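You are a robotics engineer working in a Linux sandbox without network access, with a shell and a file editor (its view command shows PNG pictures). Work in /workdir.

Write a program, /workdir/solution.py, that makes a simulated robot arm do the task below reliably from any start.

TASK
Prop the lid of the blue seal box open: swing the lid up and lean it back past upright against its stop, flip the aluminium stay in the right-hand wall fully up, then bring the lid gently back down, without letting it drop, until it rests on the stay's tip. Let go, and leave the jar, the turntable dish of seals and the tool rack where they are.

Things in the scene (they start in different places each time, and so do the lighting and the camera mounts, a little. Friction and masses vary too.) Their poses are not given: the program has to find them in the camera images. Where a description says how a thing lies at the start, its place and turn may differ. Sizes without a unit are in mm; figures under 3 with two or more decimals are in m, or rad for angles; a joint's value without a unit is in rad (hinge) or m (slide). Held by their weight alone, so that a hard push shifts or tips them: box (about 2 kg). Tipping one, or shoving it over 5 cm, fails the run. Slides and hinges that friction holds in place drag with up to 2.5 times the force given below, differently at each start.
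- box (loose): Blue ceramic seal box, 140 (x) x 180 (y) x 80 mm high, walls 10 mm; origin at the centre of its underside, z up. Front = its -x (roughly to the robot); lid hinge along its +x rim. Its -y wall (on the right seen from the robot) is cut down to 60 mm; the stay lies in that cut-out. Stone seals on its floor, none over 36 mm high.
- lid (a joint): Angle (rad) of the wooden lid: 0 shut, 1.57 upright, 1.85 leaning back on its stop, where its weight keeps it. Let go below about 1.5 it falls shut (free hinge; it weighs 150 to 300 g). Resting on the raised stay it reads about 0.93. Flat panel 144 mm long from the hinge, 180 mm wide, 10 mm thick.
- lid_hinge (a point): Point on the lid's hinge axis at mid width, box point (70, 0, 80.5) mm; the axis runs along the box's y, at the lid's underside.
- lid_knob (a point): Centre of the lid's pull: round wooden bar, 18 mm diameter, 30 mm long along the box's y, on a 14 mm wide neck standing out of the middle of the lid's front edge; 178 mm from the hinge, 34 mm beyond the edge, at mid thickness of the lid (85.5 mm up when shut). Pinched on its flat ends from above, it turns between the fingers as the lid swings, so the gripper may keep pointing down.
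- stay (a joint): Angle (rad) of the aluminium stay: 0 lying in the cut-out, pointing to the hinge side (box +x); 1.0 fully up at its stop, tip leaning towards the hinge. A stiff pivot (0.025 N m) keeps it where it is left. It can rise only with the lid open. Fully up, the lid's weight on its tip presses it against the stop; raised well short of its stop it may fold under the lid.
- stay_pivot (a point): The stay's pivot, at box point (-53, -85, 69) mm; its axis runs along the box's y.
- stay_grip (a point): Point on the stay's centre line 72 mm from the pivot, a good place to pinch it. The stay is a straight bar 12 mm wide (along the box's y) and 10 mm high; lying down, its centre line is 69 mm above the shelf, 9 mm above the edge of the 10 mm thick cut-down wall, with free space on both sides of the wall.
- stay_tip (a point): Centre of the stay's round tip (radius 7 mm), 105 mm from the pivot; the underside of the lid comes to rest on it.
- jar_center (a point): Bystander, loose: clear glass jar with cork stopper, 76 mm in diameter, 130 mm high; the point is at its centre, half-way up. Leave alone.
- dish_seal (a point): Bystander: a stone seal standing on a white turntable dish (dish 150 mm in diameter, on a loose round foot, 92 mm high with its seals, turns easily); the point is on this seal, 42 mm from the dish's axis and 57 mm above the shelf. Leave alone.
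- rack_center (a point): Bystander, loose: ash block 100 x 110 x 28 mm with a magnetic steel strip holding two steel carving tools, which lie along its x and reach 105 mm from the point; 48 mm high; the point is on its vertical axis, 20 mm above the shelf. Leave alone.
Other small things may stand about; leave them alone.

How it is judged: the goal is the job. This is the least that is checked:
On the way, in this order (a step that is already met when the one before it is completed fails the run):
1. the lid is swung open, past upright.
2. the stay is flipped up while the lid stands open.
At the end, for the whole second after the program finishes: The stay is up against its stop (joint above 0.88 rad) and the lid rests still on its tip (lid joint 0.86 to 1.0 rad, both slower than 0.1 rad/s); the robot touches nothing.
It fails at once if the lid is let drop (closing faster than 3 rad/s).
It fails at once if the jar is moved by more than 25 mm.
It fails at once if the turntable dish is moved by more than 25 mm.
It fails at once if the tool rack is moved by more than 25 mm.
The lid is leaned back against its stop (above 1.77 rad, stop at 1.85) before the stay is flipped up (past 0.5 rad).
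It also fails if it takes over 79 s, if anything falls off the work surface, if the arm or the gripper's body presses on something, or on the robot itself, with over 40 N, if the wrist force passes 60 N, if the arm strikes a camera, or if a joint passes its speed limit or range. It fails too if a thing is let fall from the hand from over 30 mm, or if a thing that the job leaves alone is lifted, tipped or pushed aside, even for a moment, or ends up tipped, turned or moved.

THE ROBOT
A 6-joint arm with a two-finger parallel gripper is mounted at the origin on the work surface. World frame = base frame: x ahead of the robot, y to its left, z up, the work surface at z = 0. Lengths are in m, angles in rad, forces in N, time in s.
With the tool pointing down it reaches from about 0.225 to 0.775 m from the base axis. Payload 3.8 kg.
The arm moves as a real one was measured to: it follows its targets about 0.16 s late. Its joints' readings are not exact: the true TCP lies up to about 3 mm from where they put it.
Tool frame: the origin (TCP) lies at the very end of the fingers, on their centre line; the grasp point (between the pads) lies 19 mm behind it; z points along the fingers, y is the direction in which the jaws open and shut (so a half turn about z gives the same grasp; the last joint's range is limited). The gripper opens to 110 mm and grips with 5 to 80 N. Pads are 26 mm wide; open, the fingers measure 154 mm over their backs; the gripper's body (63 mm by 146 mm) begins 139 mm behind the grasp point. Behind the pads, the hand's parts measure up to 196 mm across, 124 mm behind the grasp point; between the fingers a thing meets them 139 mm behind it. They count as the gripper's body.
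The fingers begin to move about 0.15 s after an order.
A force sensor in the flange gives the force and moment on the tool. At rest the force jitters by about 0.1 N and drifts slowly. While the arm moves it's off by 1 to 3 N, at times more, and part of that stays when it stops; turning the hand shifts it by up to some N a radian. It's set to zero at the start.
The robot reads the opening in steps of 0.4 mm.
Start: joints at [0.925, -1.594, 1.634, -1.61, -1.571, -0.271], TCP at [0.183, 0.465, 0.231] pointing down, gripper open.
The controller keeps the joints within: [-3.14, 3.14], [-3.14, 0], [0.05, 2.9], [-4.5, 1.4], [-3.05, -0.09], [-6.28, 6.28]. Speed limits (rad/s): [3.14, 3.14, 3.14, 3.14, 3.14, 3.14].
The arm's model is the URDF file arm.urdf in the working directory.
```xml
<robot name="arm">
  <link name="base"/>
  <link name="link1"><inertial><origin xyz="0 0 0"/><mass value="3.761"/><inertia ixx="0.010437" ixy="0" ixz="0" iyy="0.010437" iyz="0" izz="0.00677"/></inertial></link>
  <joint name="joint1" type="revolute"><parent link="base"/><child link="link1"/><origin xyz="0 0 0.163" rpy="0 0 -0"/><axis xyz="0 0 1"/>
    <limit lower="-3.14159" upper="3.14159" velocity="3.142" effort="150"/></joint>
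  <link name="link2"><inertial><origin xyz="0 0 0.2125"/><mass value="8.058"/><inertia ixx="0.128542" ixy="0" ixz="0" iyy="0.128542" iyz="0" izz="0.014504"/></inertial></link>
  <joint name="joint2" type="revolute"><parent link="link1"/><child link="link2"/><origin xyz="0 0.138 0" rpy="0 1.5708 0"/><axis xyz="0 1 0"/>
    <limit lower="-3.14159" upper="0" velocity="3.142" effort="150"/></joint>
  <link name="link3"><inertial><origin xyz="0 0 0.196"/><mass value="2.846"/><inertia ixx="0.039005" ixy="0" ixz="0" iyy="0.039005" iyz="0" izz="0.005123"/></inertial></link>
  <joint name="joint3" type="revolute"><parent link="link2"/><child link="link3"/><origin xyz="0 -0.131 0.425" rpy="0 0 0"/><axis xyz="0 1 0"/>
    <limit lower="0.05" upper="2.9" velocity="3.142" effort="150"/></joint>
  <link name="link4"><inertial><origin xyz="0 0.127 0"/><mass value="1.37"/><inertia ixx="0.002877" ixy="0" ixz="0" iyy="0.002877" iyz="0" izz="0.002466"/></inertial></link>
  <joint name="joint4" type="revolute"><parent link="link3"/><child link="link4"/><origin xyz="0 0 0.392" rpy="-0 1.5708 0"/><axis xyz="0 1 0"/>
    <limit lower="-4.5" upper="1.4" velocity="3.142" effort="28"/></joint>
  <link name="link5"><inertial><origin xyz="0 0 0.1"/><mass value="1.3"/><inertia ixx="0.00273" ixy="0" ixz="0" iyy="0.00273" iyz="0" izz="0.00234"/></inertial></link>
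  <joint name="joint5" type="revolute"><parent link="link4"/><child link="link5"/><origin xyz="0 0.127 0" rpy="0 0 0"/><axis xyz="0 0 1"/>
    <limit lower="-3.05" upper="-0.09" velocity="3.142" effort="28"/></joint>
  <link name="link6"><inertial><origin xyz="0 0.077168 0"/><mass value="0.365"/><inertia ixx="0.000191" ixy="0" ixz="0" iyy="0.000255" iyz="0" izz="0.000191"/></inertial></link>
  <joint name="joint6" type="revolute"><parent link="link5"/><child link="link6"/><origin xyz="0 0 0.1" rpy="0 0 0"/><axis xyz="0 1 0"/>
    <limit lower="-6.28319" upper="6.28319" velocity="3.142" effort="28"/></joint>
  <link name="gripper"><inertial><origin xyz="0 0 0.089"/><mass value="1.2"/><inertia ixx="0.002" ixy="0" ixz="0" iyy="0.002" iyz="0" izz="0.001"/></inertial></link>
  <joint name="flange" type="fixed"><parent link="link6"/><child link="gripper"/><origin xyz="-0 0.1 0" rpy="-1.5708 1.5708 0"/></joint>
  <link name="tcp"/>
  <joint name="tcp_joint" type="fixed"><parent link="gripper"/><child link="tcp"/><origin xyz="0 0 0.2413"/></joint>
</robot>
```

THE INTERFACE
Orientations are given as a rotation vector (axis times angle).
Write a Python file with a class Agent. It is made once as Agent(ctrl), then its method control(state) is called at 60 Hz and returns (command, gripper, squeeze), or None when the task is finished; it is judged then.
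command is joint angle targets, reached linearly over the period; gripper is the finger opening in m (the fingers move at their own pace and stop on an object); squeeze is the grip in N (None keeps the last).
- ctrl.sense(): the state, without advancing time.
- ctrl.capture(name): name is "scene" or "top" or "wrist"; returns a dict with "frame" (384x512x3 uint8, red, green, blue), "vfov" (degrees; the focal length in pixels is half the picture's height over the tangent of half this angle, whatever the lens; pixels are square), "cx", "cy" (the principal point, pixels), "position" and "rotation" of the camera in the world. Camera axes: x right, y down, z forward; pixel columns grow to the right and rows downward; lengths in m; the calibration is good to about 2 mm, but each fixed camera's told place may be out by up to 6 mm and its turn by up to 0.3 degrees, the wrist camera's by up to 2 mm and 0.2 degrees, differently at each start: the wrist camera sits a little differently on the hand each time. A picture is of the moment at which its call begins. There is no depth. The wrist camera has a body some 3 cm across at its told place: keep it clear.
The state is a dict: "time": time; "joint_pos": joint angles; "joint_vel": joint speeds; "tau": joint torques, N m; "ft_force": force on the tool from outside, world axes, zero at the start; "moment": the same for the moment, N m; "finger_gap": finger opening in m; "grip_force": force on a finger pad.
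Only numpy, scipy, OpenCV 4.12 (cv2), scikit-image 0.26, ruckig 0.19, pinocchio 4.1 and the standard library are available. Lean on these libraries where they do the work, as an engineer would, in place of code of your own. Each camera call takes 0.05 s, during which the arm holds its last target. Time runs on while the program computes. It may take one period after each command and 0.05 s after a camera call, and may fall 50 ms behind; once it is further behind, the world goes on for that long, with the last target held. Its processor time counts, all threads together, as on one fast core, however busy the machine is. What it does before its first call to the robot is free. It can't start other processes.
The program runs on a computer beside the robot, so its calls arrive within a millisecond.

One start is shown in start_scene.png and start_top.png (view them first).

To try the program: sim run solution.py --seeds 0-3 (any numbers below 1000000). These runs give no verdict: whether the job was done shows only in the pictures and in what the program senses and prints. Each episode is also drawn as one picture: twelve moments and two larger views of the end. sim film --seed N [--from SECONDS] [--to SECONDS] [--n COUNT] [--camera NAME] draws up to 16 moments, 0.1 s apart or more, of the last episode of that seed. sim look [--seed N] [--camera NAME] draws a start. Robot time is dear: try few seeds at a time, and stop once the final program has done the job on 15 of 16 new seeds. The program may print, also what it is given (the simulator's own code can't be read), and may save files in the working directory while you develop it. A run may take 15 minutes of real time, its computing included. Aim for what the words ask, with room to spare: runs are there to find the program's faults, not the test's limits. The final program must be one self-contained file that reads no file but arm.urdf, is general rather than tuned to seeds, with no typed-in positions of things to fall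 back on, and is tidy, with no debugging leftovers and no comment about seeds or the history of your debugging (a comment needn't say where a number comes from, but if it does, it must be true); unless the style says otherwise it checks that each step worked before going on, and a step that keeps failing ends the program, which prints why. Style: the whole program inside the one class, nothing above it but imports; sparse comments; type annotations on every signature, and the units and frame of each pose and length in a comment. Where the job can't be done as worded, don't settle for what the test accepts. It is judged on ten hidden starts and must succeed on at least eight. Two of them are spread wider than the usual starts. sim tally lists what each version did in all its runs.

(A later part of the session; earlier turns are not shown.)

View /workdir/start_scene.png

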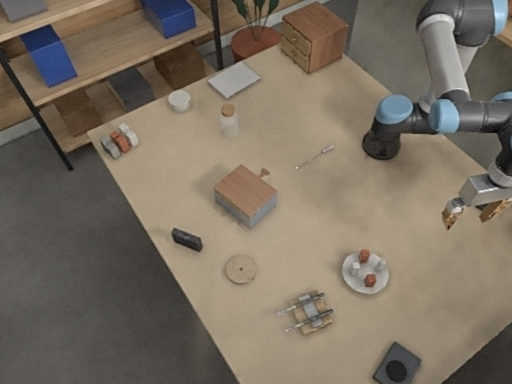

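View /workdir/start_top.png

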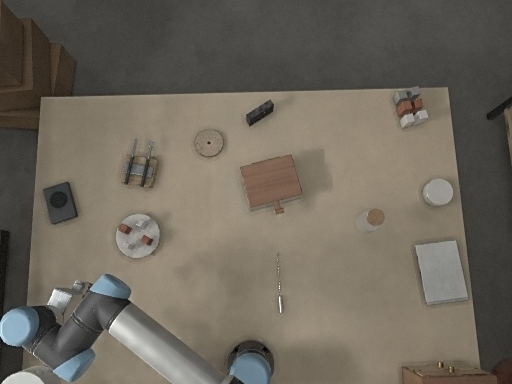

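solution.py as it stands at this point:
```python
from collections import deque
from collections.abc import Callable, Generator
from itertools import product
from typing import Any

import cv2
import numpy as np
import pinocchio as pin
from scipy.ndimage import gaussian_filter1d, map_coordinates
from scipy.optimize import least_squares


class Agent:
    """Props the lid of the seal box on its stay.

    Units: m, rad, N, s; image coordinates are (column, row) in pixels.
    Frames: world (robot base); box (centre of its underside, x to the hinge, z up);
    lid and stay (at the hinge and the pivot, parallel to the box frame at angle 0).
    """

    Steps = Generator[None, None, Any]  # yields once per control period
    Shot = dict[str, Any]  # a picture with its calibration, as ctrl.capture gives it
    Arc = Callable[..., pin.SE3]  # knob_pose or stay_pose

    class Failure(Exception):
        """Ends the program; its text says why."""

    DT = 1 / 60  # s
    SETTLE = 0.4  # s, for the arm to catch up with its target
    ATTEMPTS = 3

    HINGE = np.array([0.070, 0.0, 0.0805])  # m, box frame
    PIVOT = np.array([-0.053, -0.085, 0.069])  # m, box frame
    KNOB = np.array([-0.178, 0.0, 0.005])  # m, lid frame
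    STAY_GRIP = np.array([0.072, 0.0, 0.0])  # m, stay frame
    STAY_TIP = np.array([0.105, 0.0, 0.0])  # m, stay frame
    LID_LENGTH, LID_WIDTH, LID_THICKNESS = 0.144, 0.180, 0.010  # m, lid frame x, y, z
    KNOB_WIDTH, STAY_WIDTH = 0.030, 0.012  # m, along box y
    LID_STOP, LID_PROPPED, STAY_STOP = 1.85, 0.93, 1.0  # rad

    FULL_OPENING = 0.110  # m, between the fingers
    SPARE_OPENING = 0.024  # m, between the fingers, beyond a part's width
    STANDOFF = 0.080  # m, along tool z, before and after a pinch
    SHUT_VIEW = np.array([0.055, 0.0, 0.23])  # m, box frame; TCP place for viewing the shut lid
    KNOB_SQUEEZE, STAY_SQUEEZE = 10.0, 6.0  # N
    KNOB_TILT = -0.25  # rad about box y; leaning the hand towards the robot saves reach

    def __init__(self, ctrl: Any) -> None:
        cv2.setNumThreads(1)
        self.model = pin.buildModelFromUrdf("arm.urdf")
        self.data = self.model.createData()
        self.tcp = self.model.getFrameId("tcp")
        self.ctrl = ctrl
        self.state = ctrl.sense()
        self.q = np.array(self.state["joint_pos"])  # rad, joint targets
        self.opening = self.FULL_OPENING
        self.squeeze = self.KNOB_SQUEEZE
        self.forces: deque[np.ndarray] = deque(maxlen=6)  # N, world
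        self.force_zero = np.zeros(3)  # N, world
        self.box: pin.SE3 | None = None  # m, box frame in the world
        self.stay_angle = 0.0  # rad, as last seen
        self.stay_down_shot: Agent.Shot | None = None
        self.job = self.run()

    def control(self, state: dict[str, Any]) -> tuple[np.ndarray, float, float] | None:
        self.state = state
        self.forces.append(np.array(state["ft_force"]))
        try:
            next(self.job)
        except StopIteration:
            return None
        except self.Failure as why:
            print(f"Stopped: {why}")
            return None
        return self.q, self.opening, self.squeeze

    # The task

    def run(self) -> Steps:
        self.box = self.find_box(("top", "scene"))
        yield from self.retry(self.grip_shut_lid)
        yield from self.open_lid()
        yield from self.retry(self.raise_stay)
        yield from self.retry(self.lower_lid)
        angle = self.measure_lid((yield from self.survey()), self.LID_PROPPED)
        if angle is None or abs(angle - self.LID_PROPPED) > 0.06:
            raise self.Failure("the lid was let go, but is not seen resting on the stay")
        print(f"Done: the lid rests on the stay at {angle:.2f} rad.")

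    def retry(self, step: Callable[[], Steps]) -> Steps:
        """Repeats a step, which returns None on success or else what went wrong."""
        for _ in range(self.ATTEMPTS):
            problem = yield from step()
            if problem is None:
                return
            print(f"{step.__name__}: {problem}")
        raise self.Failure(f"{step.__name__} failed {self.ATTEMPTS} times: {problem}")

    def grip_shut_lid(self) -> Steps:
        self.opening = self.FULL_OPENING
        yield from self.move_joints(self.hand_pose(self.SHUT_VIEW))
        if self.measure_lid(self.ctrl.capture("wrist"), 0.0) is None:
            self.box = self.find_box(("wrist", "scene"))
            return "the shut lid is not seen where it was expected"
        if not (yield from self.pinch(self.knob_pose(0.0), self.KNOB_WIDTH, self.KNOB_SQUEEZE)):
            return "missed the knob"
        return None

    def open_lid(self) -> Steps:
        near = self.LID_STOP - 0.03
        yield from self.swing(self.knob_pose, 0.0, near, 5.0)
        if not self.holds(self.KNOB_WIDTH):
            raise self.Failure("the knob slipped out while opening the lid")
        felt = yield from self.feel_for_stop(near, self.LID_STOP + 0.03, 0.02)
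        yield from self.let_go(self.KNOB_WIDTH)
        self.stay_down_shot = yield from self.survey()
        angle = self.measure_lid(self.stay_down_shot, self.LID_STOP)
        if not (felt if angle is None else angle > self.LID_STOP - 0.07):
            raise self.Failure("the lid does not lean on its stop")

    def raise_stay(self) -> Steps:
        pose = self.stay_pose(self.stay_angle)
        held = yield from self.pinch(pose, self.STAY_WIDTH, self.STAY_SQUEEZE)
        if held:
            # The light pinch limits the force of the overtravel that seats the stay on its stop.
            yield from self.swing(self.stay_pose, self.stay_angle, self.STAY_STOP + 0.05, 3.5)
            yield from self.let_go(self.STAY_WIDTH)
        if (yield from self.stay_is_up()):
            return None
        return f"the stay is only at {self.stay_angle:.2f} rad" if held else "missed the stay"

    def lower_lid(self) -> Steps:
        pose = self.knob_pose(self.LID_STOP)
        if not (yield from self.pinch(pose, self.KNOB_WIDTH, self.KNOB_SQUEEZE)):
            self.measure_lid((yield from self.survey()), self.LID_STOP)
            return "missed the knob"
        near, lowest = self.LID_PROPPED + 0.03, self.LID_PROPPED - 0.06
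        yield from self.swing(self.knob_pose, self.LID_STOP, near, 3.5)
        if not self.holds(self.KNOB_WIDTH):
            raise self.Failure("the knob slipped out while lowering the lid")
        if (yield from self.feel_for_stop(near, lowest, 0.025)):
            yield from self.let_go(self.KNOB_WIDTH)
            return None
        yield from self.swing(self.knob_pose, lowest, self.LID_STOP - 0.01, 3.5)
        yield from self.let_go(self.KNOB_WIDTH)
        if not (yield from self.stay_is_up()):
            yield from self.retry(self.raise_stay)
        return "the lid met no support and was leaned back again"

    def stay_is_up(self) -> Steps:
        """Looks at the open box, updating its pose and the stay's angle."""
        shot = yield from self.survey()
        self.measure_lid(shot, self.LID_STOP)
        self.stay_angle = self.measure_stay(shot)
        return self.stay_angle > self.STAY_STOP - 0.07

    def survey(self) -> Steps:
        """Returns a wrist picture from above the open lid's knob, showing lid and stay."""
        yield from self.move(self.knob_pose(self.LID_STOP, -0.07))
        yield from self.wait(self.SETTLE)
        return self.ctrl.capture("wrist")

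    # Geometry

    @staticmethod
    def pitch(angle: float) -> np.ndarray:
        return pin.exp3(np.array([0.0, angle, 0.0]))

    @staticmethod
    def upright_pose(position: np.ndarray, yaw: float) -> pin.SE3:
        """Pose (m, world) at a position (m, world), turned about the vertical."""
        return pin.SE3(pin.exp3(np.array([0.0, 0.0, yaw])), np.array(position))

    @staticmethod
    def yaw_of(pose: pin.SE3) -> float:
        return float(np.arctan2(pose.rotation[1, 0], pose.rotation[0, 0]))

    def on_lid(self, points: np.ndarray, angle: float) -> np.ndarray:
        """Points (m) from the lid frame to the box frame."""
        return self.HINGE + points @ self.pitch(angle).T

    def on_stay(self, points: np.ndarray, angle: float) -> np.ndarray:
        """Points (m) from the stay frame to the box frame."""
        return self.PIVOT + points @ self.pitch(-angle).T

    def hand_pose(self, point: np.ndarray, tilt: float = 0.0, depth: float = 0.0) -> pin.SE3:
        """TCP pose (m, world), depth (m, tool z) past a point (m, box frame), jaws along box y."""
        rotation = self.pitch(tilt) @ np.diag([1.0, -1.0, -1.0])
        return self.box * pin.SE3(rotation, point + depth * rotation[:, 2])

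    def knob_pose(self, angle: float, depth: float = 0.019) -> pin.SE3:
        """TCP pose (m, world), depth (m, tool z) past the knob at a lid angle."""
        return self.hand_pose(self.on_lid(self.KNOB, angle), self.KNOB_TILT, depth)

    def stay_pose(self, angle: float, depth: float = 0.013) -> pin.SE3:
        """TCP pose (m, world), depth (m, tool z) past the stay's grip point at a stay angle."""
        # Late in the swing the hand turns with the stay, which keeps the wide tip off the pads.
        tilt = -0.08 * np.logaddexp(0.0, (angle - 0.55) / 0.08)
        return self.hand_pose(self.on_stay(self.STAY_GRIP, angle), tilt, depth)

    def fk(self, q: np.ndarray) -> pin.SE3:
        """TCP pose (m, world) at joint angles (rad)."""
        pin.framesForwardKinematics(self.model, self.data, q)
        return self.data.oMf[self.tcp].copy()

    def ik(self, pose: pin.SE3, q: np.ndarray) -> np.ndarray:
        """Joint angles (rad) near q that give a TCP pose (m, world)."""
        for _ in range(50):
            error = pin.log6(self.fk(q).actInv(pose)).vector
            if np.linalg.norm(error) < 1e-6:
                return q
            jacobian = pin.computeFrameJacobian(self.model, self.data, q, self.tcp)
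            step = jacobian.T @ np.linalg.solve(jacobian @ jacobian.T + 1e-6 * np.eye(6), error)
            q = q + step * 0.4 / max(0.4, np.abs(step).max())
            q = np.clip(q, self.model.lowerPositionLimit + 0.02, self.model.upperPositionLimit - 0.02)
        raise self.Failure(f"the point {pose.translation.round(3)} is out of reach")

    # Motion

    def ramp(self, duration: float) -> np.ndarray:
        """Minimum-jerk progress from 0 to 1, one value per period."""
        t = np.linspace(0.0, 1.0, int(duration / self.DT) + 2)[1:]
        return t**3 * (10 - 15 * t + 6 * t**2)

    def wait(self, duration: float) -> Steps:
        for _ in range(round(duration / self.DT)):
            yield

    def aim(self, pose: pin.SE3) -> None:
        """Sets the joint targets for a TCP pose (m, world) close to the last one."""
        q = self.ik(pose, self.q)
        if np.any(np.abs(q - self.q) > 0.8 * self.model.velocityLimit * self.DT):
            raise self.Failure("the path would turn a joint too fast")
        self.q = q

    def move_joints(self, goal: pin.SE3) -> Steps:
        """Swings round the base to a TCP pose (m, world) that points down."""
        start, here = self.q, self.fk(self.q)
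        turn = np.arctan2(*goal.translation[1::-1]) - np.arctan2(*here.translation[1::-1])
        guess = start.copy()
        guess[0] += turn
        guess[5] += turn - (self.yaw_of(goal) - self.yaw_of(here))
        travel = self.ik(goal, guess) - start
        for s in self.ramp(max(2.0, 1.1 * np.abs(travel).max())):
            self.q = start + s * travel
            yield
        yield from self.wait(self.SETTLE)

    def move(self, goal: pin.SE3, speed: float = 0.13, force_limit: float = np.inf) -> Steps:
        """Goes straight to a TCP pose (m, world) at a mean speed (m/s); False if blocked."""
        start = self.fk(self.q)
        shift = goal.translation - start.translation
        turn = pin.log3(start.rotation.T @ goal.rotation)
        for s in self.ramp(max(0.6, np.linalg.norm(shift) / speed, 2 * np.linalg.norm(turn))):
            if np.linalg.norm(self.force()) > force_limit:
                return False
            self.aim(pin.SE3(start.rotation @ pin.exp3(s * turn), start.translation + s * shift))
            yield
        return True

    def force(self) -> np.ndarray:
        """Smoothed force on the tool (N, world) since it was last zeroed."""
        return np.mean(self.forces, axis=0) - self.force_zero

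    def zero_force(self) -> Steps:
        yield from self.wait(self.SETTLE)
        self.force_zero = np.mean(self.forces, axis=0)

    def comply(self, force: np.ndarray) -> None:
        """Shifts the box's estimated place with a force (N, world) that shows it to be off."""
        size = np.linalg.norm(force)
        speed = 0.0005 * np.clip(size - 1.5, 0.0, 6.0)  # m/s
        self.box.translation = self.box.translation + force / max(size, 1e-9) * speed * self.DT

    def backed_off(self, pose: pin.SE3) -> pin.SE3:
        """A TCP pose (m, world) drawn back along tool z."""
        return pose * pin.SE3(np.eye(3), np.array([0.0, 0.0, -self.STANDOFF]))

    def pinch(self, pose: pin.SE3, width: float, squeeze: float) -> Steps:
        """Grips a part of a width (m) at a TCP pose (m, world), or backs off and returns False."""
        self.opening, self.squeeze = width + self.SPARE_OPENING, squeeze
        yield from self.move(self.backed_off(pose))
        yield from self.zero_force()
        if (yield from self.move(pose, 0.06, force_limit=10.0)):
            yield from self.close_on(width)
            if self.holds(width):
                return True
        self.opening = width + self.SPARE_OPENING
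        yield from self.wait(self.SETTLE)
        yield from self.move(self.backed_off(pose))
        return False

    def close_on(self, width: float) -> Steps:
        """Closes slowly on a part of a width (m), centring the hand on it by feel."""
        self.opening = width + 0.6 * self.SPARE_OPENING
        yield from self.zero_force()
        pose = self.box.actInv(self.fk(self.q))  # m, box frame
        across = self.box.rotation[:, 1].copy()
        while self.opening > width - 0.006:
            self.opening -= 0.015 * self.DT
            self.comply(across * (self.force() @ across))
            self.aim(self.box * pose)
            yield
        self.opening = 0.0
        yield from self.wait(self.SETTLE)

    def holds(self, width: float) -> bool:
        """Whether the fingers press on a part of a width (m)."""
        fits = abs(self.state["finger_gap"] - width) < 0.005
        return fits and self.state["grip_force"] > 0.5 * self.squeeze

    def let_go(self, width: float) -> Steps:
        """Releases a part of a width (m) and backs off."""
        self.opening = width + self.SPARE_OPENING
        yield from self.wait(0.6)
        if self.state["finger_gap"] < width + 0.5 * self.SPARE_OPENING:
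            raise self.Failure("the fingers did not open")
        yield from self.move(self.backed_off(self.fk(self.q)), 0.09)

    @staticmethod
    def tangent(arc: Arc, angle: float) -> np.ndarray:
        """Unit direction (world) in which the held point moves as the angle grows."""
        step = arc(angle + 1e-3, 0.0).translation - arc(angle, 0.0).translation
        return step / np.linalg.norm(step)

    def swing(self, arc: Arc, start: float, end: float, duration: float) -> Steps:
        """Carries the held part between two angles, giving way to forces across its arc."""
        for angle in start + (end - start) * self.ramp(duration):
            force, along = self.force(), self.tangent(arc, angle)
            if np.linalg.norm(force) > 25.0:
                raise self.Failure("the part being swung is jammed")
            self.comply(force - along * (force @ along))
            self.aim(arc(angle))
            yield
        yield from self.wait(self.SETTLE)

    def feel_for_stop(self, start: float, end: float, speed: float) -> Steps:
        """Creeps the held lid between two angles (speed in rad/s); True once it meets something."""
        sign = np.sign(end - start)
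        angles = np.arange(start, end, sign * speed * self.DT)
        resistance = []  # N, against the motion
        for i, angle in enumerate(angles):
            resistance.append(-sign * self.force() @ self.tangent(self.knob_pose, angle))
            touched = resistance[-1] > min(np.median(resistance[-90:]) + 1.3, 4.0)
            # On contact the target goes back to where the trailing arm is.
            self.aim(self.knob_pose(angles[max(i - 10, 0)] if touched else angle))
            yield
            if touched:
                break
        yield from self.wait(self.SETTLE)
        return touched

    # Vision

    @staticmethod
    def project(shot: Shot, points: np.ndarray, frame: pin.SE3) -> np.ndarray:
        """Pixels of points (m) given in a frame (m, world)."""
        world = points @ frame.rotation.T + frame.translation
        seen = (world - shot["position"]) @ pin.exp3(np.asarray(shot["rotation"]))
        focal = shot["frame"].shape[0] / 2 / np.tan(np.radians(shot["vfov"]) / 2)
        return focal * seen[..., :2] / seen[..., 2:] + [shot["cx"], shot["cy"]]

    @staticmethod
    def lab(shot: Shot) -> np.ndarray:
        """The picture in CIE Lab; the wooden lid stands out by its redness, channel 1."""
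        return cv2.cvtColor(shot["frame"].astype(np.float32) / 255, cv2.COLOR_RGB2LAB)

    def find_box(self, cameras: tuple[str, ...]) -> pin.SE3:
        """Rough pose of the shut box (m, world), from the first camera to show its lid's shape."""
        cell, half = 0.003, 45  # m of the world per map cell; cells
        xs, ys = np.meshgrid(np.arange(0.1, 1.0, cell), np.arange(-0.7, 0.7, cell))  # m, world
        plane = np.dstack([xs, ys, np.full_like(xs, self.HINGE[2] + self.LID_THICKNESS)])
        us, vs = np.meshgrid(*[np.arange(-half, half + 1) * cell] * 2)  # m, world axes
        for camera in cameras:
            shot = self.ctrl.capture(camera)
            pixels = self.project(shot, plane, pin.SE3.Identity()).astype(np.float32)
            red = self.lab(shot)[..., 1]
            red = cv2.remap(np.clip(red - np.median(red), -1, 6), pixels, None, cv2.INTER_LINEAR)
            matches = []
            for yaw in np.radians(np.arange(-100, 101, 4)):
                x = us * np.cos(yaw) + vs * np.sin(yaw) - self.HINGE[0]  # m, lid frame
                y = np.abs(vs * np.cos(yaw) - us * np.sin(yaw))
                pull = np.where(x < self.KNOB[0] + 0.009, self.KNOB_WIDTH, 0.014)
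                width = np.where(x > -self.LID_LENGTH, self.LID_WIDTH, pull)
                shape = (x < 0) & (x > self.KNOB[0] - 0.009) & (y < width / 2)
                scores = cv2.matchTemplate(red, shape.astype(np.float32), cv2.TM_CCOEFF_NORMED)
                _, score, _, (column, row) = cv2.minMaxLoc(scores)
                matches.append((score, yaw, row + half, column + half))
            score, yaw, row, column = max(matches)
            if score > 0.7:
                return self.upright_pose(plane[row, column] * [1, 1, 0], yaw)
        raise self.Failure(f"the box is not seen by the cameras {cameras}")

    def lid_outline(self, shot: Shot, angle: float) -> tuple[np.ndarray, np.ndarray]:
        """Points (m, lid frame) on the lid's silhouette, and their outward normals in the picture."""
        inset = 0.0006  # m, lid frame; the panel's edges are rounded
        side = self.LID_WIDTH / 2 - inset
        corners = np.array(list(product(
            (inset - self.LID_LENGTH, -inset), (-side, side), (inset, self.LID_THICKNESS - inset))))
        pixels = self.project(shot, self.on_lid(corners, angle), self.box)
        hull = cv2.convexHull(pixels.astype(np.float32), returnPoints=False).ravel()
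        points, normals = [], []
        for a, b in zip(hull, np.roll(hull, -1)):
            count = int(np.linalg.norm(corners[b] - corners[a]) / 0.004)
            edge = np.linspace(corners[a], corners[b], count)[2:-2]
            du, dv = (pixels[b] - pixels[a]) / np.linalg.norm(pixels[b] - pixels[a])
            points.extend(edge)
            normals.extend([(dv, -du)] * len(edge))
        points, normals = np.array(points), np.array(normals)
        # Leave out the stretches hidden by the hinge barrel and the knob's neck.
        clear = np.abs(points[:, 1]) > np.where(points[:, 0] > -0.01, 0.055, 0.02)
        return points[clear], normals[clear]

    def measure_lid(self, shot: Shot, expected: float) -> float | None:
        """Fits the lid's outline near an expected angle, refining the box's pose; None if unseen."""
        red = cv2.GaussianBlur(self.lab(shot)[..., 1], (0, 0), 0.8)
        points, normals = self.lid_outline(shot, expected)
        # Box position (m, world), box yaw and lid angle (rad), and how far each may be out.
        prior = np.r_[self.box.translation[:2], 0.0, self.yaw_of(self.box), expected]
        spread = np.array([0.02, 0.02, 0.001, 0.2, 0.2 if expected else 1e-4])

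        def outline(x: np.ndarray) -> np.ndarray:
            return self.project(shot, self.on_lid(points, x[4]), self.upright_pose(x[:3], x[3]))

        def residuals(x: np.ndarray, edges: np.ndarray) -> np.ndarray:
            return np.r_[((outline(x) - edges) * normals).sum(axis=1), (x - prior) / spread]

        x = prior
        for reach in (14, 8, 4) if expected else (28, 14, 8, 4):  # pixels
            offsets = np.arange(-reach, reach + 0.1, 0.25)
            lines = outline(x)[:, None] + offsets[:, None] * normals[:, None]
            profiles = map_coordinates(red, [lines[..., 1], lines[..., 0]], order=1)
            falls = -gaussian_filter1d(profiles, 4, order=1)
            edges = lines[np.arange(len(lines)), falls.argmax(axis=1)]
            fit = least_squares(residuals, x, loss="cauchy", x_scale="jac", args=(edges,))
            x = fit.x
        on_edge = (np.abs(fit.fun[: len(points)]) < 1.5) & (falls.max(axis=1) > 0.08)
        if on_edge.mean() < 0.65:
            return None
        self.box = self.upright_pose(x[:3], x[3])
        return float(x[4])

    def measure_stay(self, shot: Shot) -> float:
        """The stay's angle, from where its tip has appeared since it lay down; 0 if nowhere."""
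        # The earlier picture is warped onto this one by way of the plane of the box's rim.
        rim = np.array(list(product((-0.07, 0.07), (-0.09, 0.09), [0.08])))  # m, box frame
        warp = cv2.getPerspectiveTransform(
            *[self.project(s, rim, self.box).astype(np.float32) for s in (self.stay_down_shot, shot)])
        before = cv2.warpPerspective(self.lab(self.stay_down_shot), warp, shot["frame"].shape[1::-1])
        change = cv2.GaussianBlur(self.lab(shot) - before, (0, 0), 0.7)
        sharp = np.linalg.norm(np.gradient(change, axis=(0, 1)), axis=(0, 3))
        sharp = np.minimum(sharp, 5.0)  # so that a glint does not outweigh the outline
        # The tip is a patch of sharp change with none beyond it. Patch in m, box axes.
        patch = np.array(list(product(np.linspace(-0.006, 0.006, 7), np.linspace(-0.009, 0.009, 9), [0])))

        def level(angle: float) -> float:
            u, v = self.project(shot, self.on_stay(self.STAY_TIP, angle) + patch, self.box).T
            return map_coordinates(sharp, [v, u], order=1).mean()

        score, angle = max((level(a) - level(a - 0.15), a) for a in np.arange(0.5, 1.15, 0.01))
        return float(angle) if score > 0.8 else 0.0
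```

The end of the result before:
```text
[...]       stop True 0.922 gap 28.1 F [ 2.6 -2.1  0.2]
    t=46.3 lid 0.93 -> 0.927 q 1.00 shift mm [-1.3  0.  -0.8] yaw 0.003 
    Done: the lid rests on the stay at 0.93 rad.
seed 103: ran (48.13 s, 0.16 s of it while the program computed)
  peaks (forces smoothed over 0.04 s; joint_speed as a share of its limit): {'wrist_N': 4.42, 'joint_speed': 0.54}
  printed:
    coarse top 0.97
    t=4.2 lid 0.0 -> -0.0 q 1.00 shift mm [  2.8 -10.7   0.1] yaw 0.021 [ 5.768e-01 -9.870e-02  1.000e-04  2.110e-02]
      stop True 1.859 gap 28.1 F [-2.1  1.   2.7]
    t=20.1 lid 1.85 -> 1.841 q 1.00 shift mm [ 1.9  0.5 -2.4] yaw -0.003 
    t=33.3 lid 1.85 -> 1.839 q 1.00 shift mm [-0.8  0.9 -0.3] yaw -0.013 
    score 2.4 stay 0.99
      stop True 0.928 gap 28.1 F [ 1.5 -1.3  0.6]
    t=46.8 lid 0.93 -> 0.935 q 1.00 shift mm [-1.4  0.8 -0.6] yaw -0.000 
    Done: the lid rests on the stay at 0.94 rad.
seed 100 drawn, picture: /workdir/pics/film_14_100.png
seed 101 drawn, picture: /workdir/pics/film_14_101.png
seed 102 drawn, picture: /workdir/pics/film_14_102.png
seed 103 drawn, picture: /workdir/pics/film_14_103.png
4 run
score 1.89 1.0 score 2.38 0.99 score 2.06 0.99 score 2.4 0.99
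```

```bash
cd /workdir; python - <<'E'
s=open('solution.py').read()
def rep(a,b):
    global s
    assert s.count(a)==1,a
    s=s.replace(a,b)
rep("abs(angle - self.LID_PROPPED) > 0.06","abs(angle - self.LID_PROPPED) > 0.04")
rep('''            q = q + step * 0.4 / max(0.4, np.abs(step).max())
            q = np.clip(q, self.model.lowerPositionLimit + 0.02, self.model.upperPositionLimit - 0.02)
''','''            q = np.clip(q + step * 0.4 / max(0.4, np.abs(step).max()), low, high)
''')
rep('''        for _ in range(50):
''','''        low, high = self.model.lowerPositionLimit + 0.02, self.model.upperPositionLimit - 0.02
        for _ in range(50):
''')
rep('"""Points (m, lid frame) on the lid\'s silhouette, and their outward normals in the picture."""','"""Points (m, lid frame) on the lid\'s silhouette, and its outward normals in pixels."""')
rep('"""Fits the lid\'s outline near an expected angle, refining the box\'s pose; None if unseen."""','"""The lid\'s angle near an expected one, or None if unseen; refines the box\'s pose."""')
i=s.index("        # The earlier picture is warped");j=s.index("        def level(")
s=s[:i]+'''        # The earlier picture is warped onto this one by way of the plane of the box's rim.
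        rim = np.array(list(product((-0.07, 0.07), (-0.09, 0.09), [0.08])))  # m, box frame
        then, now = (self.project(s, rim, self.box) for s in (self.stay_down_shot, shot))
        warp = cv2.getPerspectiveTransform(then.astype(np.float32), now.astype(np.float32))
        after = self.lab(shot)
        before = cv2.warpPerspective(self.lab(self.stay_down_shot), warp, after.shape[1::-1])
        change = cv2.GaussianBlur(after - before, (0, 0), 0.7)
        sharp = np.linalg.norm(np.gradient(change, axis=(0, 1)), axis=(0, 3))
        sharp = np.minimum(sharp, 5.0)  # so that a glint does not outweigh the outline
        # The tip is a patch of sharp change with none beyond it.
        xs, ys = np.linspace(-0.006, 0.006, 7), np.linspace(-0.009, 0.009, 9)  # m, box axes
        patch = np.array(list(product(xs, ys, [0.0])))

'''+s[j:]
rep("        yield from self.move(self.knob_pose(self.LID_STOP, -0.07))\n","        yield from self.move(self.knob_pose(self.LID_STOP, depth=-0.07))  # m, tool z\n")
rep("        start = self.fk(self.q)\n        shift = goal.translation - start.translation\n","        start = self.fk(self.q)  # m, world\n        shift = goal.translation - start.translation\n")
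rep("start, here = self.q, self.fk(self.q)\n","start, here = self.q, self.fk(self.q)  # rad; m, world\n")
rep("pose = self.stay_pose(self.stay_angle)\n","pose = self.stay_pose(self.stay_angle)  # m, world\n")
rep("pose = self.knob_pose(self.LID_STOP)\n","pose = self.knob_pose(self.LID_STOP)  # m, world\n")
rep("pull = np.where(x < self.KNOB[0] + 0.009, self.KNOB_WIDTH, 0.014)","pull = np.where(x < self.KNOB[0] + self.KNOB_RADIUS, self.KNOB_WIDTH, self.NECK)")
rep("(x > self.KNOB[0] - 0.009)","(x > self.KNOB[0] - self.KNOB_RADIUS)")
rep("    KNOB_WIDTH, STAY_WIDTH = 0.030, 0.012  # m, along box y\n","    KNOB_WIDTH, NECK, STAY_WIDTH = 0.030, 0.014, 0.012  # m, widths along box y\n    KNOB_RADIUS = 0.009  # m, in the lid's xz plane\n")
rep("# Leave out the stretches hidden by the hinge barrel and the knob's neck.","# Leave out the stretches (m, lid frame) hidden by the hinge barrel and the knob's neck.")
open('solution.py','w').write(s)
E
awk 'length>100' solution.py; cat solution.py; sim run solution.py --seeds 200-203
```

```text
from collections import deque
from collections.abc import Callable, Generator
from itertools import product
from typing import Any

import cv2
import numpy as np
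import pinocchio as pin
from scipy.ndimage import gaussian_filter1d, map_coordinates
from scipy.optimize import least_squares


class Agent:
    """Props the lid of the seal box on its stay.

    Units: m, rad, N, s; image coordinates are (column, row) in pixels.
    Frames: world (robot base); box (centre of its underside, x to the hinge, z up);
    lid and stay (at the hinge and the pivot, parallel to the box frame at angle 0).
    """

    Steps = Generator[None, None, Any]  # yields once per control period
    Shot = dict[str, Any]  # a picture with its calibration, as ctrl.capture gives it
    Arc = Callable[..., pin.SE3]  # knob_pose or stay_pose

    class Failure(Exception):
        """Ends the program; its text says why."""

    DT = 1 / 60  # s
    SETTLE = 0.4  # s, for the arm to catch up with its target
    ATTEMPTS = 3

    HINGE = np.array([0.070, 0.0, 0.0805])  # m, box frame
    PIVOT = np.array([-0.053, -0.085, 0.069])  # m, box frame
    KNOB = np.array([-0.178, 0.0, 0.005])  # m, lid frame
    STAY_GRIP = np.array([0.072, 0.0, 0.0])  # m, stay frame
    STAY_TIP = np.array([0.105, 0.0, 0.0])  # m, stay frame
    LID_LENGTH, LID_WIDTH, LID_THICKNESS = 0.144, 0.180, 0.010  # m, lid frame x, y, z
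    KNOB_WIDTH, NECK, STAY_WIDTH = 0.030, 0.014, 0.012  # m, widths along box y
    KNOB_RADIUS = 0.009  # m, in the lid's xz plane
    LID_STOP, LID_PROPPED, STAY_STOP = 1.85, 0.93, 1.0  # rad

    FULL_OPENING = 0.110  # m, between the fingers
    SPARE_OPENING = 0.024  # m, between the fingers, beyond a part's width
    STANDOFF = 0.080  # m, along tool z, before and after a pinch
    SHUT_VIEW = np.array([0.055, 0.0, 0.23])  # m, box frame; TCP place for viewing the shut lid
    KNOB_SQUEEZE, STAY_SQUEEZE = 10.0, 6.0  # N
    KNOB_TILT = -0.25  # rad about box y; leaning the hand towards the robot saves reach

    def __init__(self, ctrl: Any) -> None:
        cv2.setNumThreads(1)
        self.model = pin.buildModelFromUrdf("arm.urdf")
        self.data = self.model.createData()
        self.tcp = self.model.getFrameId("tcp")
        self.ctrl = ctrl
        self.state = ctrl.sense()
        self.q = np.array(self.state["joint_pos"])  # rad, joint targets
        self.opening = self.FULL_OPENING
        self.squeeze = self.KNOB_SQUEEZE
        self.forces: deque[np.ndarray] = deque(maxlen=6)  # N, world
        self.force_zero = np.zeros(3)  # N, world
        self.box: pin.SE3 | None = None  # m, box frame in the world
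        self.stay_angle = 0.0  # rad, as last seen
        self.stay_down_shot: Agent.Shot | None = None
        self.job = self.run()

    def control(self, state: dict[str, Any]) -> tuple[np.ndarray, float, float] | None:
        self.state = state
        self.forces.append(np.array(state["ft_force"]))
        try:
            next(self.job)
        except StopIteration:
            return None
        except self.Failure as why:
            print(f"Stopped: {why}")
            return None
        return self.q, self.opening, self.squeeze

    # The task

    def run(self) -> Steps:
        self.box = self.find_box(("top", "scene"))
        yield from self.retry(self.grip_shut_lid)
        yield from self.open_lid()
        yield from self.retry(self.raise_stay)
        yield from self.retry(self.lower_lid)
        angle = self.measure_lid((yield from self.survey()), self.LID_PROPPED)
        if angle is None or abs(angle - self.LID_PROPPED) > 0.04:
            raise self.Failure("the lid was let go, but is not seen resting on the stay")
        print(f"Done: the lid rests on the stay at {angle:.2f} rad.")

    def retry(self, step: Callable[[], Steps]) -> Steps:
        """Repeats a step, which returns None on success or else what went wrong."""
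        for _ in range(self.ATTEMPTS):
            problem = yield from step()
            if problem is None:
                return
            print(f"{step.__name__}: {problem}")
        raise self.Failure(f"{step.__name__} failed {self.ATTEMPTS} times: {problem}")

    def grip_shut_lid(self) -> Steps:
        self.opening = self.FULL_OPENING
        yield from self.move_joints(self.hand_pose(self.SHUT_VIEW))
        if self.measure_lid(self.ctrl.capture("wrist"), 0.0) is None:
            self.box = self.find_box(("wrist", "scene"))
            return "the shut lid is not seen where it was expected"
        if not (yield from self.pinch(self.knob_pose(0.0), self.KNOB_WIDTH, self.KNOB_SQUEEZE)):
            return "missed the knob"
        return None

    def open_lid(self) -> Steps:
        near = self.LID_STOP - 0.03
        yield from self.swing(self.knob_pose, 0.0, near, 5.0)
        if not self.holds(self.KNOB_WIDTH):
            raise self.Failure("the knob slipped out while opening the lid")
        felt = yield from self.feel_for_stop(near, self.LID_STOP + 0.03, 0.02)
        yield from self.let_go(self.KNOB_WIDTH)
        self.stay_down_shot = yield from self.survey()
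        angle = self.measure_lid(self.stay_down_shot, self.LID_STOP)
        if not (felt if angle is None else angle > self.LID_STOP - 0.07):
            raise self.Failure("the lid does not lean on its stop")

    def raise_stay(self) -> Steps:
        pose = self.stay_pose(self.stay_angle)  # m, world
        held = yield from self.pinch(pose, self.STAY_WIDTH, self.STAY_SQUEEZE)
        if held:
            # The light pinch limits the force of the overtravel that seats the stay on its stop.
            yield from self.swing(self.stay_pose, self.stay_angle, self.STAY_STOP + 0.05, 3.5)
            yield from self.let_go(self.STAY_WIDTH)
        if (yield from self.stay_is_up()):
            return None
        return f"the stay is only at {self.stay_angle:.2f} rad" if held else "missed the stay"

    def lower_lid(self) -> Steps:
        pose = self.knob_pose(self.LID_STOP)  # m, world
        if not (yield from self.pinch(pose, self.KNOB_WIDTH, self.KNOB_SQUEEZE)):
            self.measure_lid((yield from self.survey()), self.LID_STOP)
            return "missed the knob"
        near, lowest = self.LID_PROPPED + 0.03, self.LID_PROPPED - 0.06
        yield from self.swing(self.knob_pose, self.LID_STOP, near, 3.5)
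        if not self.holds(self.KNOB_WIDTH):
            raise self.Failure("the knob slipped out while lowering the lid")
        if (yield from self.feel_for_stop(near, lowest, 0.025)):
            yield from self.let_go(self.KNOB_WIDTH)
            return None
        yield from self.swing(self.knob_pose, lowest, self.LID_STOP - 0.01, 3.5)
        yield from self.let_go(self.KNOB_WIDTH)
        if not (yield from self.stay_is_up()):
            yield from self.retry(self.raise_stay)
        return "the lid met no support and was leaned back again"

    def stay_is_up(self) -> Steps:
        """Looks at the open box, updating its pose and the stay's angle."""
        shot = yield from self.survey()
        self.measure_lid(shot, self.LID_STOP)
        self.stay_angle = self.measure_stay(shot)
        return self.stay_angle > self.STAY_STOP - 0.07

    def survey(self) -> Steps:
        """Returns a wrist picture from above the open lid's knob, showing lid and stay."""
        yield from self.move(self.knob_pose(self.LID_STOP, depth=-0.07))  # m, tool z
        yield from self.wait(self.SETTLE)
        return self.ctrl.capture("wrist")

    # Geometry

    @staticmethod
    def pitch(angle: float) -> np.ndarray:
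        return pin.exp3(np.array([0.0, angle, 0.0]))

    @staticmethod
    def upright_pose(position: np.ndarray, yaw: float) -> pin.SE3:
        """Pose (m, world) at a position (m, world), turned about the vertical."""
        return pin.SE3(pin.exp3(np.array([0.0, 0.0, yaw])), np.array(position))

    @staticmethod
    def yaw_of(pose: pin.SE3) -> float:
        return float(np.arctan2(pose.rotation[1, 0], pose.rotation[0, 0]))

    def on_lid(self, points: np.ndarray, angle: float) -> np.ndarray:
        """Points (m) from the lid frame to the box frame."""
        return self.HINGE + points @ self.pitch(angle).T

    def on_stay(self, points: np.ndarray, angle: float) -> np.ndarray:
        """Points (m) from the stay frame to the box frame."""
        return self.PIVOT + points @ self.pitch(-angle).T

    def hand_pose(self, point: np.ndarray, tilt: float = 0.0, depth: float = 0.0) -> pin.SE3:
        """TCP pose (m, world), depth (m, tool z) past a point (m, box frame), jaws along box y."""
        rotation = self.pitch(tilt) @ np.diag([1.0, -1.0, -1.0])
        return self.box * pin.SE3(rotation, point + depth * rotation[:, 2])

    def knob_pose(self, angle: float, depth: float = 0.019) -> pin.SE3:
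        """TCP pose (m, world), depth (m, tool z) past the knob at a lid angle."""
        return self.hand_pose(self.on_lid(self.KNOB, angle), self.KNOB_TILT, depth)

    def stay_pose(self, angle: float, depth: float = 0.013) -> pin.SE3:
        """TCP pose (m, world), depth (m, tool z) past the stay's grip point at a stay angle."""
        # Late in the swing the hand turns with the stay, which keeps the wide tip off the pads.
        tilt = -0.08 * np.logaddexp(0.0, (angle - 0.55) / 0.08)
        return self.hand_pose(self.on_stay(self.STAY_GRIP, angle), tilt, depth)

    def fk(self, q: np.ndarray) -> pin.SE3:
        """TCP pose (m, world) at joint angles (rad)."""
        pin.framesForwardKinematics(self.model, self.data, q)
        return self.data.oMf[self.tcp].copy()

    def ik(self, pose: pin.SE3, q: np.ndarray) -> np.ndarray:
        """Joint angles (rad) near q that give a TCP pose (m, world)."""
        low, high = self.model.lowerPositionLimit + 0.02, self.model.upperPositionLimit - 0.02
        for _ in range(50):
            error = pin.log6(self.fk(q).actInv(pose)).vector
            if np.linalg.norm(error) < 1e-6:
                return q
            jacobian = pin.computeFrameJacobian(self.model, self.data, q, self.tcp)
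            step = jacobian.T @ np.linalg.solve(jacobian @ jacobian.T + 1e-6 * np.eye(6), error)
            q = np.clip(q + step * 0.4 / max(0.4, np.abs(step).max()), low, high)
        raise self.Failure(f"the point {pose.translation.round(3)} is out of reach")

    # Motion

    def ramp(self, duration: float) -> np.ndarray:
        """Minimum-jerk progress from 0 to 1, one value per period."""
        t = np.linspace(0.0, 1.0, int(duration / self.DT) + 2)[1:]
        return t**3 * (10 - 15 * t + 6 * t**2)

    def wait(self, duration: float) -> Steps:
        for _ in range(round(duration / self.DT)):
            yield

    def aim(self, pose: pin.SE3) -> None:
        """Sets the joint targets for a TCP pose (m, world) close to the last one."""
        q = self.ik(pose, self.q)
        if np.any(np.abs(q - self.q) > 0.8 * self.model.velocityLimit * self.DT):
            raise self.Failure("the path would turn a joint too fast")
        self.q = q

    def move_joints(self, goal: pin.SE3) -> Steps:
        """Swings round the base to a TCP pose (m, world) that points down."""
        start, here = self.q, self.fk(self.q)  # rad; m, world
        turn = np.arctan2(*goal.translation[1::-1]) - np.arctan2(*here.translation[1::-1])
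        guess = start.copy()
        guess[0] += turn
        guess[5] += turn - (self.yaw_of(goal) - self.yaw_of(here))
        travel = self.ik(goal, guess) - start
        for s in self.ramp(max(2.0, 1.1 * np.abs(travel).max())):
            self.q = start + s * travel
            yield
        yield from self.wait(self.SETTLE)

    def move(self, goal: pin.SE3, speed: float = 0.13, force_limit: float = np.inf) -> Steps:
        """Goes straight to a TCP pose (m, world) at a mean speed (m/s); False if blocked."""
        start = self.fk(self.q)  # m, world
        shift = goal.translation - start.translation
        turn = pin.log3(start.rotation.T @ goal.rotation)
        for s in self.ramp(max(0.6, np.linalg.norm(shift) / speed, 2 * np.linalg.norm(turn))):
            if np.linalg.norm(self.force()) > force_limit:
                return False
            self.aim(pin.SE3(start.rotation @ pin.exp3(s * turn), start.translation + s * shift))
            yield
        return True

    def force(self) -> np.ndarray:
        """Smoothed force on the tool (N, world) since it was last zeroed."""
        return np.mean(self.forces, axis=0) - self.force_zero

    def zero_force(self) -> Steps:
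        yield from self.wait(self.SETTLE)
        self.force_zero = np.mean(self.forces, axis=0)

    def comply(self, force: np.ndarray) -> None:
        """Shifts the box's estimated place with a force (N, world) that shows it to be off."""
        size = np.linalg.norm(force)
        speed = 0.0005 * np.clip(size - 1.5, 0.0, 6.0)  # m/s
        self.box.translation = self.box.translation + force / max(size, 1e-9) * speed * self.DT

    def backed_off(self, pose: pin.SE3) -> pin.SE3:
        """A TCP pose (m, world) drawn back along tool z."""
        return pose * pin.SE3(np.eye(3), np.array([0.0, 0.0, -self.STANDOFF]))

    def pinch(self, pose: pin.SE3, width: float, squeeze: float) -> Steps:
        """Grips a part of a width (m) at a TCP pose (m, world), or backs off and returns False."""
        self.opening, self.squeeze = width + self.SPARE_OPENING, squeeze
        yield from self.move(self.backed_off(pose))
        yield from self.zero_force()
        if (yield from self.move(pose, 0.06, force_limit=10.0)):
            yield from self.close_on(width)
            if self.holds(width):
                return True
        self.opening = width + self.SPARE_OPENING
        yield from self.wait(self.SETTLE)
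        yield from self.move(self.backed_off(pose))
        return False

    def close_on(self, width: float) -> Steps:
        """Closes slowly on a part of a width (m), centring the hand on it by feel."""
        self.opening = width + 0.6 * self.SPARE_OPENING
        yield from self.zero_force()
        pose = self.box.actInv(self.fk(self.q))  # m, box frame
        across = self.box.rotation[:, 1].copy()
        while self.opening > width - 0.006:
            self.opening -= 0.015 * self.DT
            self.comply(across * (self.force() @ across))
            self.aim(self.box * pose)
            yield
        self.opening = 0.0
        yield from self.wait(self.SETTLE)

    def holds(self, width: float) -> bool:
        """Whether the fingers press on a part of a width (m)."""
        fits = abs(self.state["finger_gap"] - width) < 0.005
        return fits and self.state["grip_force"] > 0.5 * self.squeeze

    def let_go(self, width: float) -> Steps:
        """Releases a part of a width (m) and backs off."""
        self.opening = width + self.SPARE_OPENING
        yield from self.wait(0.6)
        if self.state["finger_gap"] < width + 0.5 * self.SPARE_OPENING:
            raise self.Failure("the fingers did not open")
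        yield from self.move(self.backed_off(self.fk(self.q)), 0.09)

    @staticmethod
    def tangent(arc: Arc, angle: float) -> np.ndarray:
        """Unit direction (world) in which the held point moves as the angle grows."""
        step = arc(angle + 1e-3, 0.0).translation - arc(angle, 0.0).translation
        return step / np.linalg.norm(step)

    def swing(self, arc: Arc, start: float, end: float, duration: float) -> Steps:
        """Carries the held part between two angles, giving way to forces across its arc."""
        for angle in start + (end - start) * self.ramp(duration):
            force, along = self.force(), self.tangent(arc, angle)
            if np.linalg.norm(force) > 25.0:
                raise self.Failure("the part being swung is jammed")
            self.comply(force - along * (force @ along))
            self.aim(arc(angle))
            yield
        yield from self.wait(self.SETTLE)

    def feel_for_stop(self, start: float, end: float, speed: float) -> Steps:
        """Creeps the held lid between two angles (speed in rad/s); True once it meets something."""
        sign = np.sign(end - start)
        angles = np.arange(start, end, sign * speed * self.DT)
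        resistance = []  # N, against the motion
        for i, angle in enumerate(angles):
            resistance.append(-sign * self.force() @ self.tangent(self.knob_pose, angle))
            touched = resistance[-1] > min(np.median(resistance[-90:]) + 1.3, 4.0)
            # On contact the target goes back to where the trailing arm is.
            self.aim(self.knob_pose(angles[max(i - 10, 0)] if touched else angle))
            yield
            if touched:
                break
        yield from self.wait(self.SETTLE)
        return touched

    # Vision

    @staticmethod
    def project(shot: Shot, points: np.ndarray, frame: pin.SE3) -> np.ndarray:
        """Pixels of points (m) given in a frame (m, world)."""
        world = points @ frame.rotation.T + frame.translation
        seen = (world - shot["position"]) @ pin.exp3(np.asarray(shot["rotation"]))
        focal = shot["frame"].shape[0] / 2 / np.tan(np.radians(shot["vfov"]) / 2)
        return focal * seen[..., :2] / seen[..., 2:] + [shot["cx"], shot["cy"]]

    @staticmethod
    def lab(shot: Shot) -> np.ndarray:
        """The picture in CIE Lab; the wooden lid stands out by its redness, channel 1."""
        return cv2.cvtColor(shot["frame"].astype(np.float32) / 255, cv2.COLOR_RGB2LAB)

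    def find_box(self, cameras: tuple[str, ...]) -> pin.SE3:
        """Rough pose of the shut box (m, world), from the first camera to show its lid's shape."""
        cell, half = 0.003, 45  # m of the world per map cell; cells
        xs, ys = np.meshgrid(np.arange(0.1, 1.0, cell), np.arange(-0.7, 0.7, cell))  # m, world
        plane = np.dstack([xs, ys, np.full_like(xs, self.HINGE[2] + self.LID_THICKNESS)])
        us, vs = np.meshgrid(*[np.arange(-half, half + 1) * cell] * 2)  # m, world axes
        for camera in cameras:
            shot = self.ctrl.capture(camera)
            pixels = self.project(shot, plane, pin.SE3.Identity()).astype(np.float32)
            red = self.lab(shot)[..., 1]
            red = cv2.remap(np.clip(red - np.median(red), -1, 6), pixels, None, cv2.INTER_LINEAR)
            matches = []
            for yaw in np.radians(np.arange(-100, 101, 4)):
                x = us * np.cos(yaw) + vs * np.sin(yaw) - self.HINGE[0]  # m, lid frame
                y = np.abs(vs * np.cos(yaw) - us * np.sin(yaw))
                pull = np.where(x < self.KNOB[0] + self.KNOB_RADIUS, self.KNOB_WIDTH, self.NECK)
                width = np.where(x > -self.LID_LENGTH, self.LID_WIDTH, pull)
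                shape = (x < 0) & (x > self.KNOB[0] - self.KNOB_RADIUS) & (y < width / 2)
                scores = cv2.matchTemplate(red, shape.astype(np.float32), cv2.TM_CCOEFF_NORMED)
                _, score, _, (column, row) = cv2.minMaxLoc(scores)
                matches.append((score, yaw, row + half, column + half))
            score, yaw, row, column = max(matches)
            if score > 0.7:
                return self.upright_pose(plane[row, column] * [1, 1, 0], yaw)
        raise self.Failure(f"the box is not seen by the cameras {cameras}")

    def lid_outline(self, shot: Shot, angle: float) -> tuple[np.ndarray, np.ndarray]:
        """Points (m, lid frame) on the lid's silhouette, and its outward normals in pixels."""
        inset = 0.0006  # m, lid frame; the panel's edges are rounded
        side = self.LID_WIDTH / 2 - inset
        corners = np.array(list(product(
            (inset - self.LID_LENGTH, -inset), (-side, side), (inset, self.LID_THICKNESS - inset))))
        pixels = self.project(shot, self.on_lid(corners, angle), self.box)
        hull = cv2.convexHull(pixels.astype(np.float32), returnPoints=False).ravel()
        points, normals = [], []
        for a, b in zip(hull, np.roll(hull, -1)):
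            count = int(np.linalg.norm(corners[b] - corners[a]) / 0.004)
            edge = np.linspace(corners[a], corners[b], count)[2:-2]
            du, dv = (pixels[b] - pixels[a]) / np.linalg.norm(pixels[b] - pixels[a])
            points.extend(edge)
            normals.extend([(dv, -du)] * len(edge))
        points, normals = np.array(points), np.array(normals)
        # Leave out the stretches (m, lid frame) hidden by the hinge barrel and the knob's neck.
        clear = np.abs(points[:, 1]) > np.where(points[:, 0] > -0.01, 0.055, 0.02)
        return points[clear], normals[clear]

    def measure_lid(self, shot: Shot, expected: float) -> float | None:
        """The lid's angle near an expected one, or None if unseen; refines the box's pose."""
        red = cv2.GaussianBlur(self.lab(shot)[..., 1], (0, 0), 0.8)
        points, normals = self.lid_outline(shot, expected)
        # Box position (m, world), box yaw and lid angle (rad), and how far each may be out.
        prior = np.r_[self.box.translation[:2], 0.0, self.yaw_of(self.box), expected]
        spread = np.array([0.02, 0.02, 0.001, 0.2, 0.2 if expected else 1e-4])

        def outline(x: np.ndarray) -> np.ndarray:
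            return self.project(shot, self.on_lid(points, x[4]), self.upright_pose(x[:3], x[3]))

        def residuals(x: np.ndarray, edges: np.ndarray) -> np.ndarray:
            return np.r_[((outline(x) - edges) * normals).sum(axis=1), (x - prior) / spread]

        x = prior
        for reach in (14, 8, 4) if expected else (28, 14, 8, 4):  # pixels
            offsets = np.arange(-reach, reach + 0.1, 0.25)
            lines = outline(x)[:, None] + offsets[:, None] * normals[:, None]
            profiles = map_coordinates(red, [lines[..., 1], lines[..., 0]], order=1)
            falls = -gaussian_filter1d(profiles, 4, order=1)
            edges = lines[np.arange(len(lines)), falls.argmax(axis=1)]
            fit = least_squares(residuals, x, loss="cauchy", x_scale="jac", args=(edges,))
            x = fit.x
        on_edge = (np.abs(fit.fun[: len(points)]) < 1.5) & (falls.max(axis=1) > 0.08)
        if on_edge.mean() < 0.65:
            return None
        self.box = self.upright_pose(x[:3], x[3])
        return float(x[4])

    def measure_stay(self, shot: Shot) -> float:
        """The stay's angle, from where its tip has appeared since it lay down; 0 if nowhere."""
        # The earlier picture is warped onto this one by way of the plane of the box's rim.
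        rim = np.array(list(product((-0.07, 0.07), (-0.09, 0.09), [0.08])))  # m, box frame
        then, now = (self.project(s, rim, self.box) for s in (self.stay_down_shot, shot))
        warp = cv2.getPerspectiveTransform(then.astype(np.float32), now.astype(np.float32))
        after = self.lab(shot)
        before = cv2.warpPerspective(self.lab(self.stay_down_shot), warp, after.shape[1::-1])
        change = cv2.GaussianBlur(after - before, (0, 0), 0.7)
        sharp = np.linalg.norm(np.gradient(change, axis=(0, 1)), axis=(0, 3))
        sharp = np.minimum(sharp, 5.0)  # so that a glint does not outweigh the outline
        # The tip is a patch of sharp change with none beyond it.
        xs, ys = np.linspace(-0.006, 0.006, 7), np.linspace(-0.009, 0.009, 9)  # m, box axes
        patch = np.array(list(product(xs, ys, [0.0])))

        def level(angle: float) -> float:
            u, v = self.project(shot, self.on_stay(self.STAY_TIP, angle) + patch, self.box).T
            return map_coordinates(sharp, [v, u], order=1).mean()

        score, angle = max((level(a) - level(a - 0.15), a) for a in np.arange(0.5, 1.15, 0.01))
        return float(angle) if score > 0.8 else 0.0
seed 200: ran (47.94 s, 0.16 s of it while the program computed)
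  peaks (forces smoothed over 0.04 s; joint_speed as a share of its limit): {'wrist_N': 4.88, 'joint_speed': 0.54}
  printed:
    Done: the lid rests on the stay at 0.93 rad.
seed 201: ran (48.61 s, 0.16 s of it while the program computed)
  peaks (forces smoothed over 0.04 s; joint_speed as a share of its limit): {'wrist_N': 4.42, 'joint_speed': 0.54}
  printed:
    Done: the lid rests on the stay at 0.93 rad.
seed 202: ran (48.04 s, 0.16 s of it while the program computed)
  peaks (forces smoothed over 0.04 s; joint_speed as a share of its limit): {'wrist_N': 4.51, 'joint_speed': 0.54}
  printed:
    Done: the lid rests on the stay at 0.94 rad.
seed 203: ran (47.53 s, 0.16 s of it while the program computed)
  peaks (forces smoothed over 0.04 s; joint_speed as a share of its limit): {'wrist_N': 4.49, 'joint_speed': 0.53}
  printed:
    Done: the lid rests on the stay at 0.94 rad.
seed 200 drawn, picture: /workdir/pics/film_18_200.png
seed 201 drawn, picture: /workdir/pics/film_18_201.png
seed 202 drawn, picture: /workdir/pics/film_18_202.png
seed 203 drawn, picture: /workdir/pics/film_18_203.png
4 run
```

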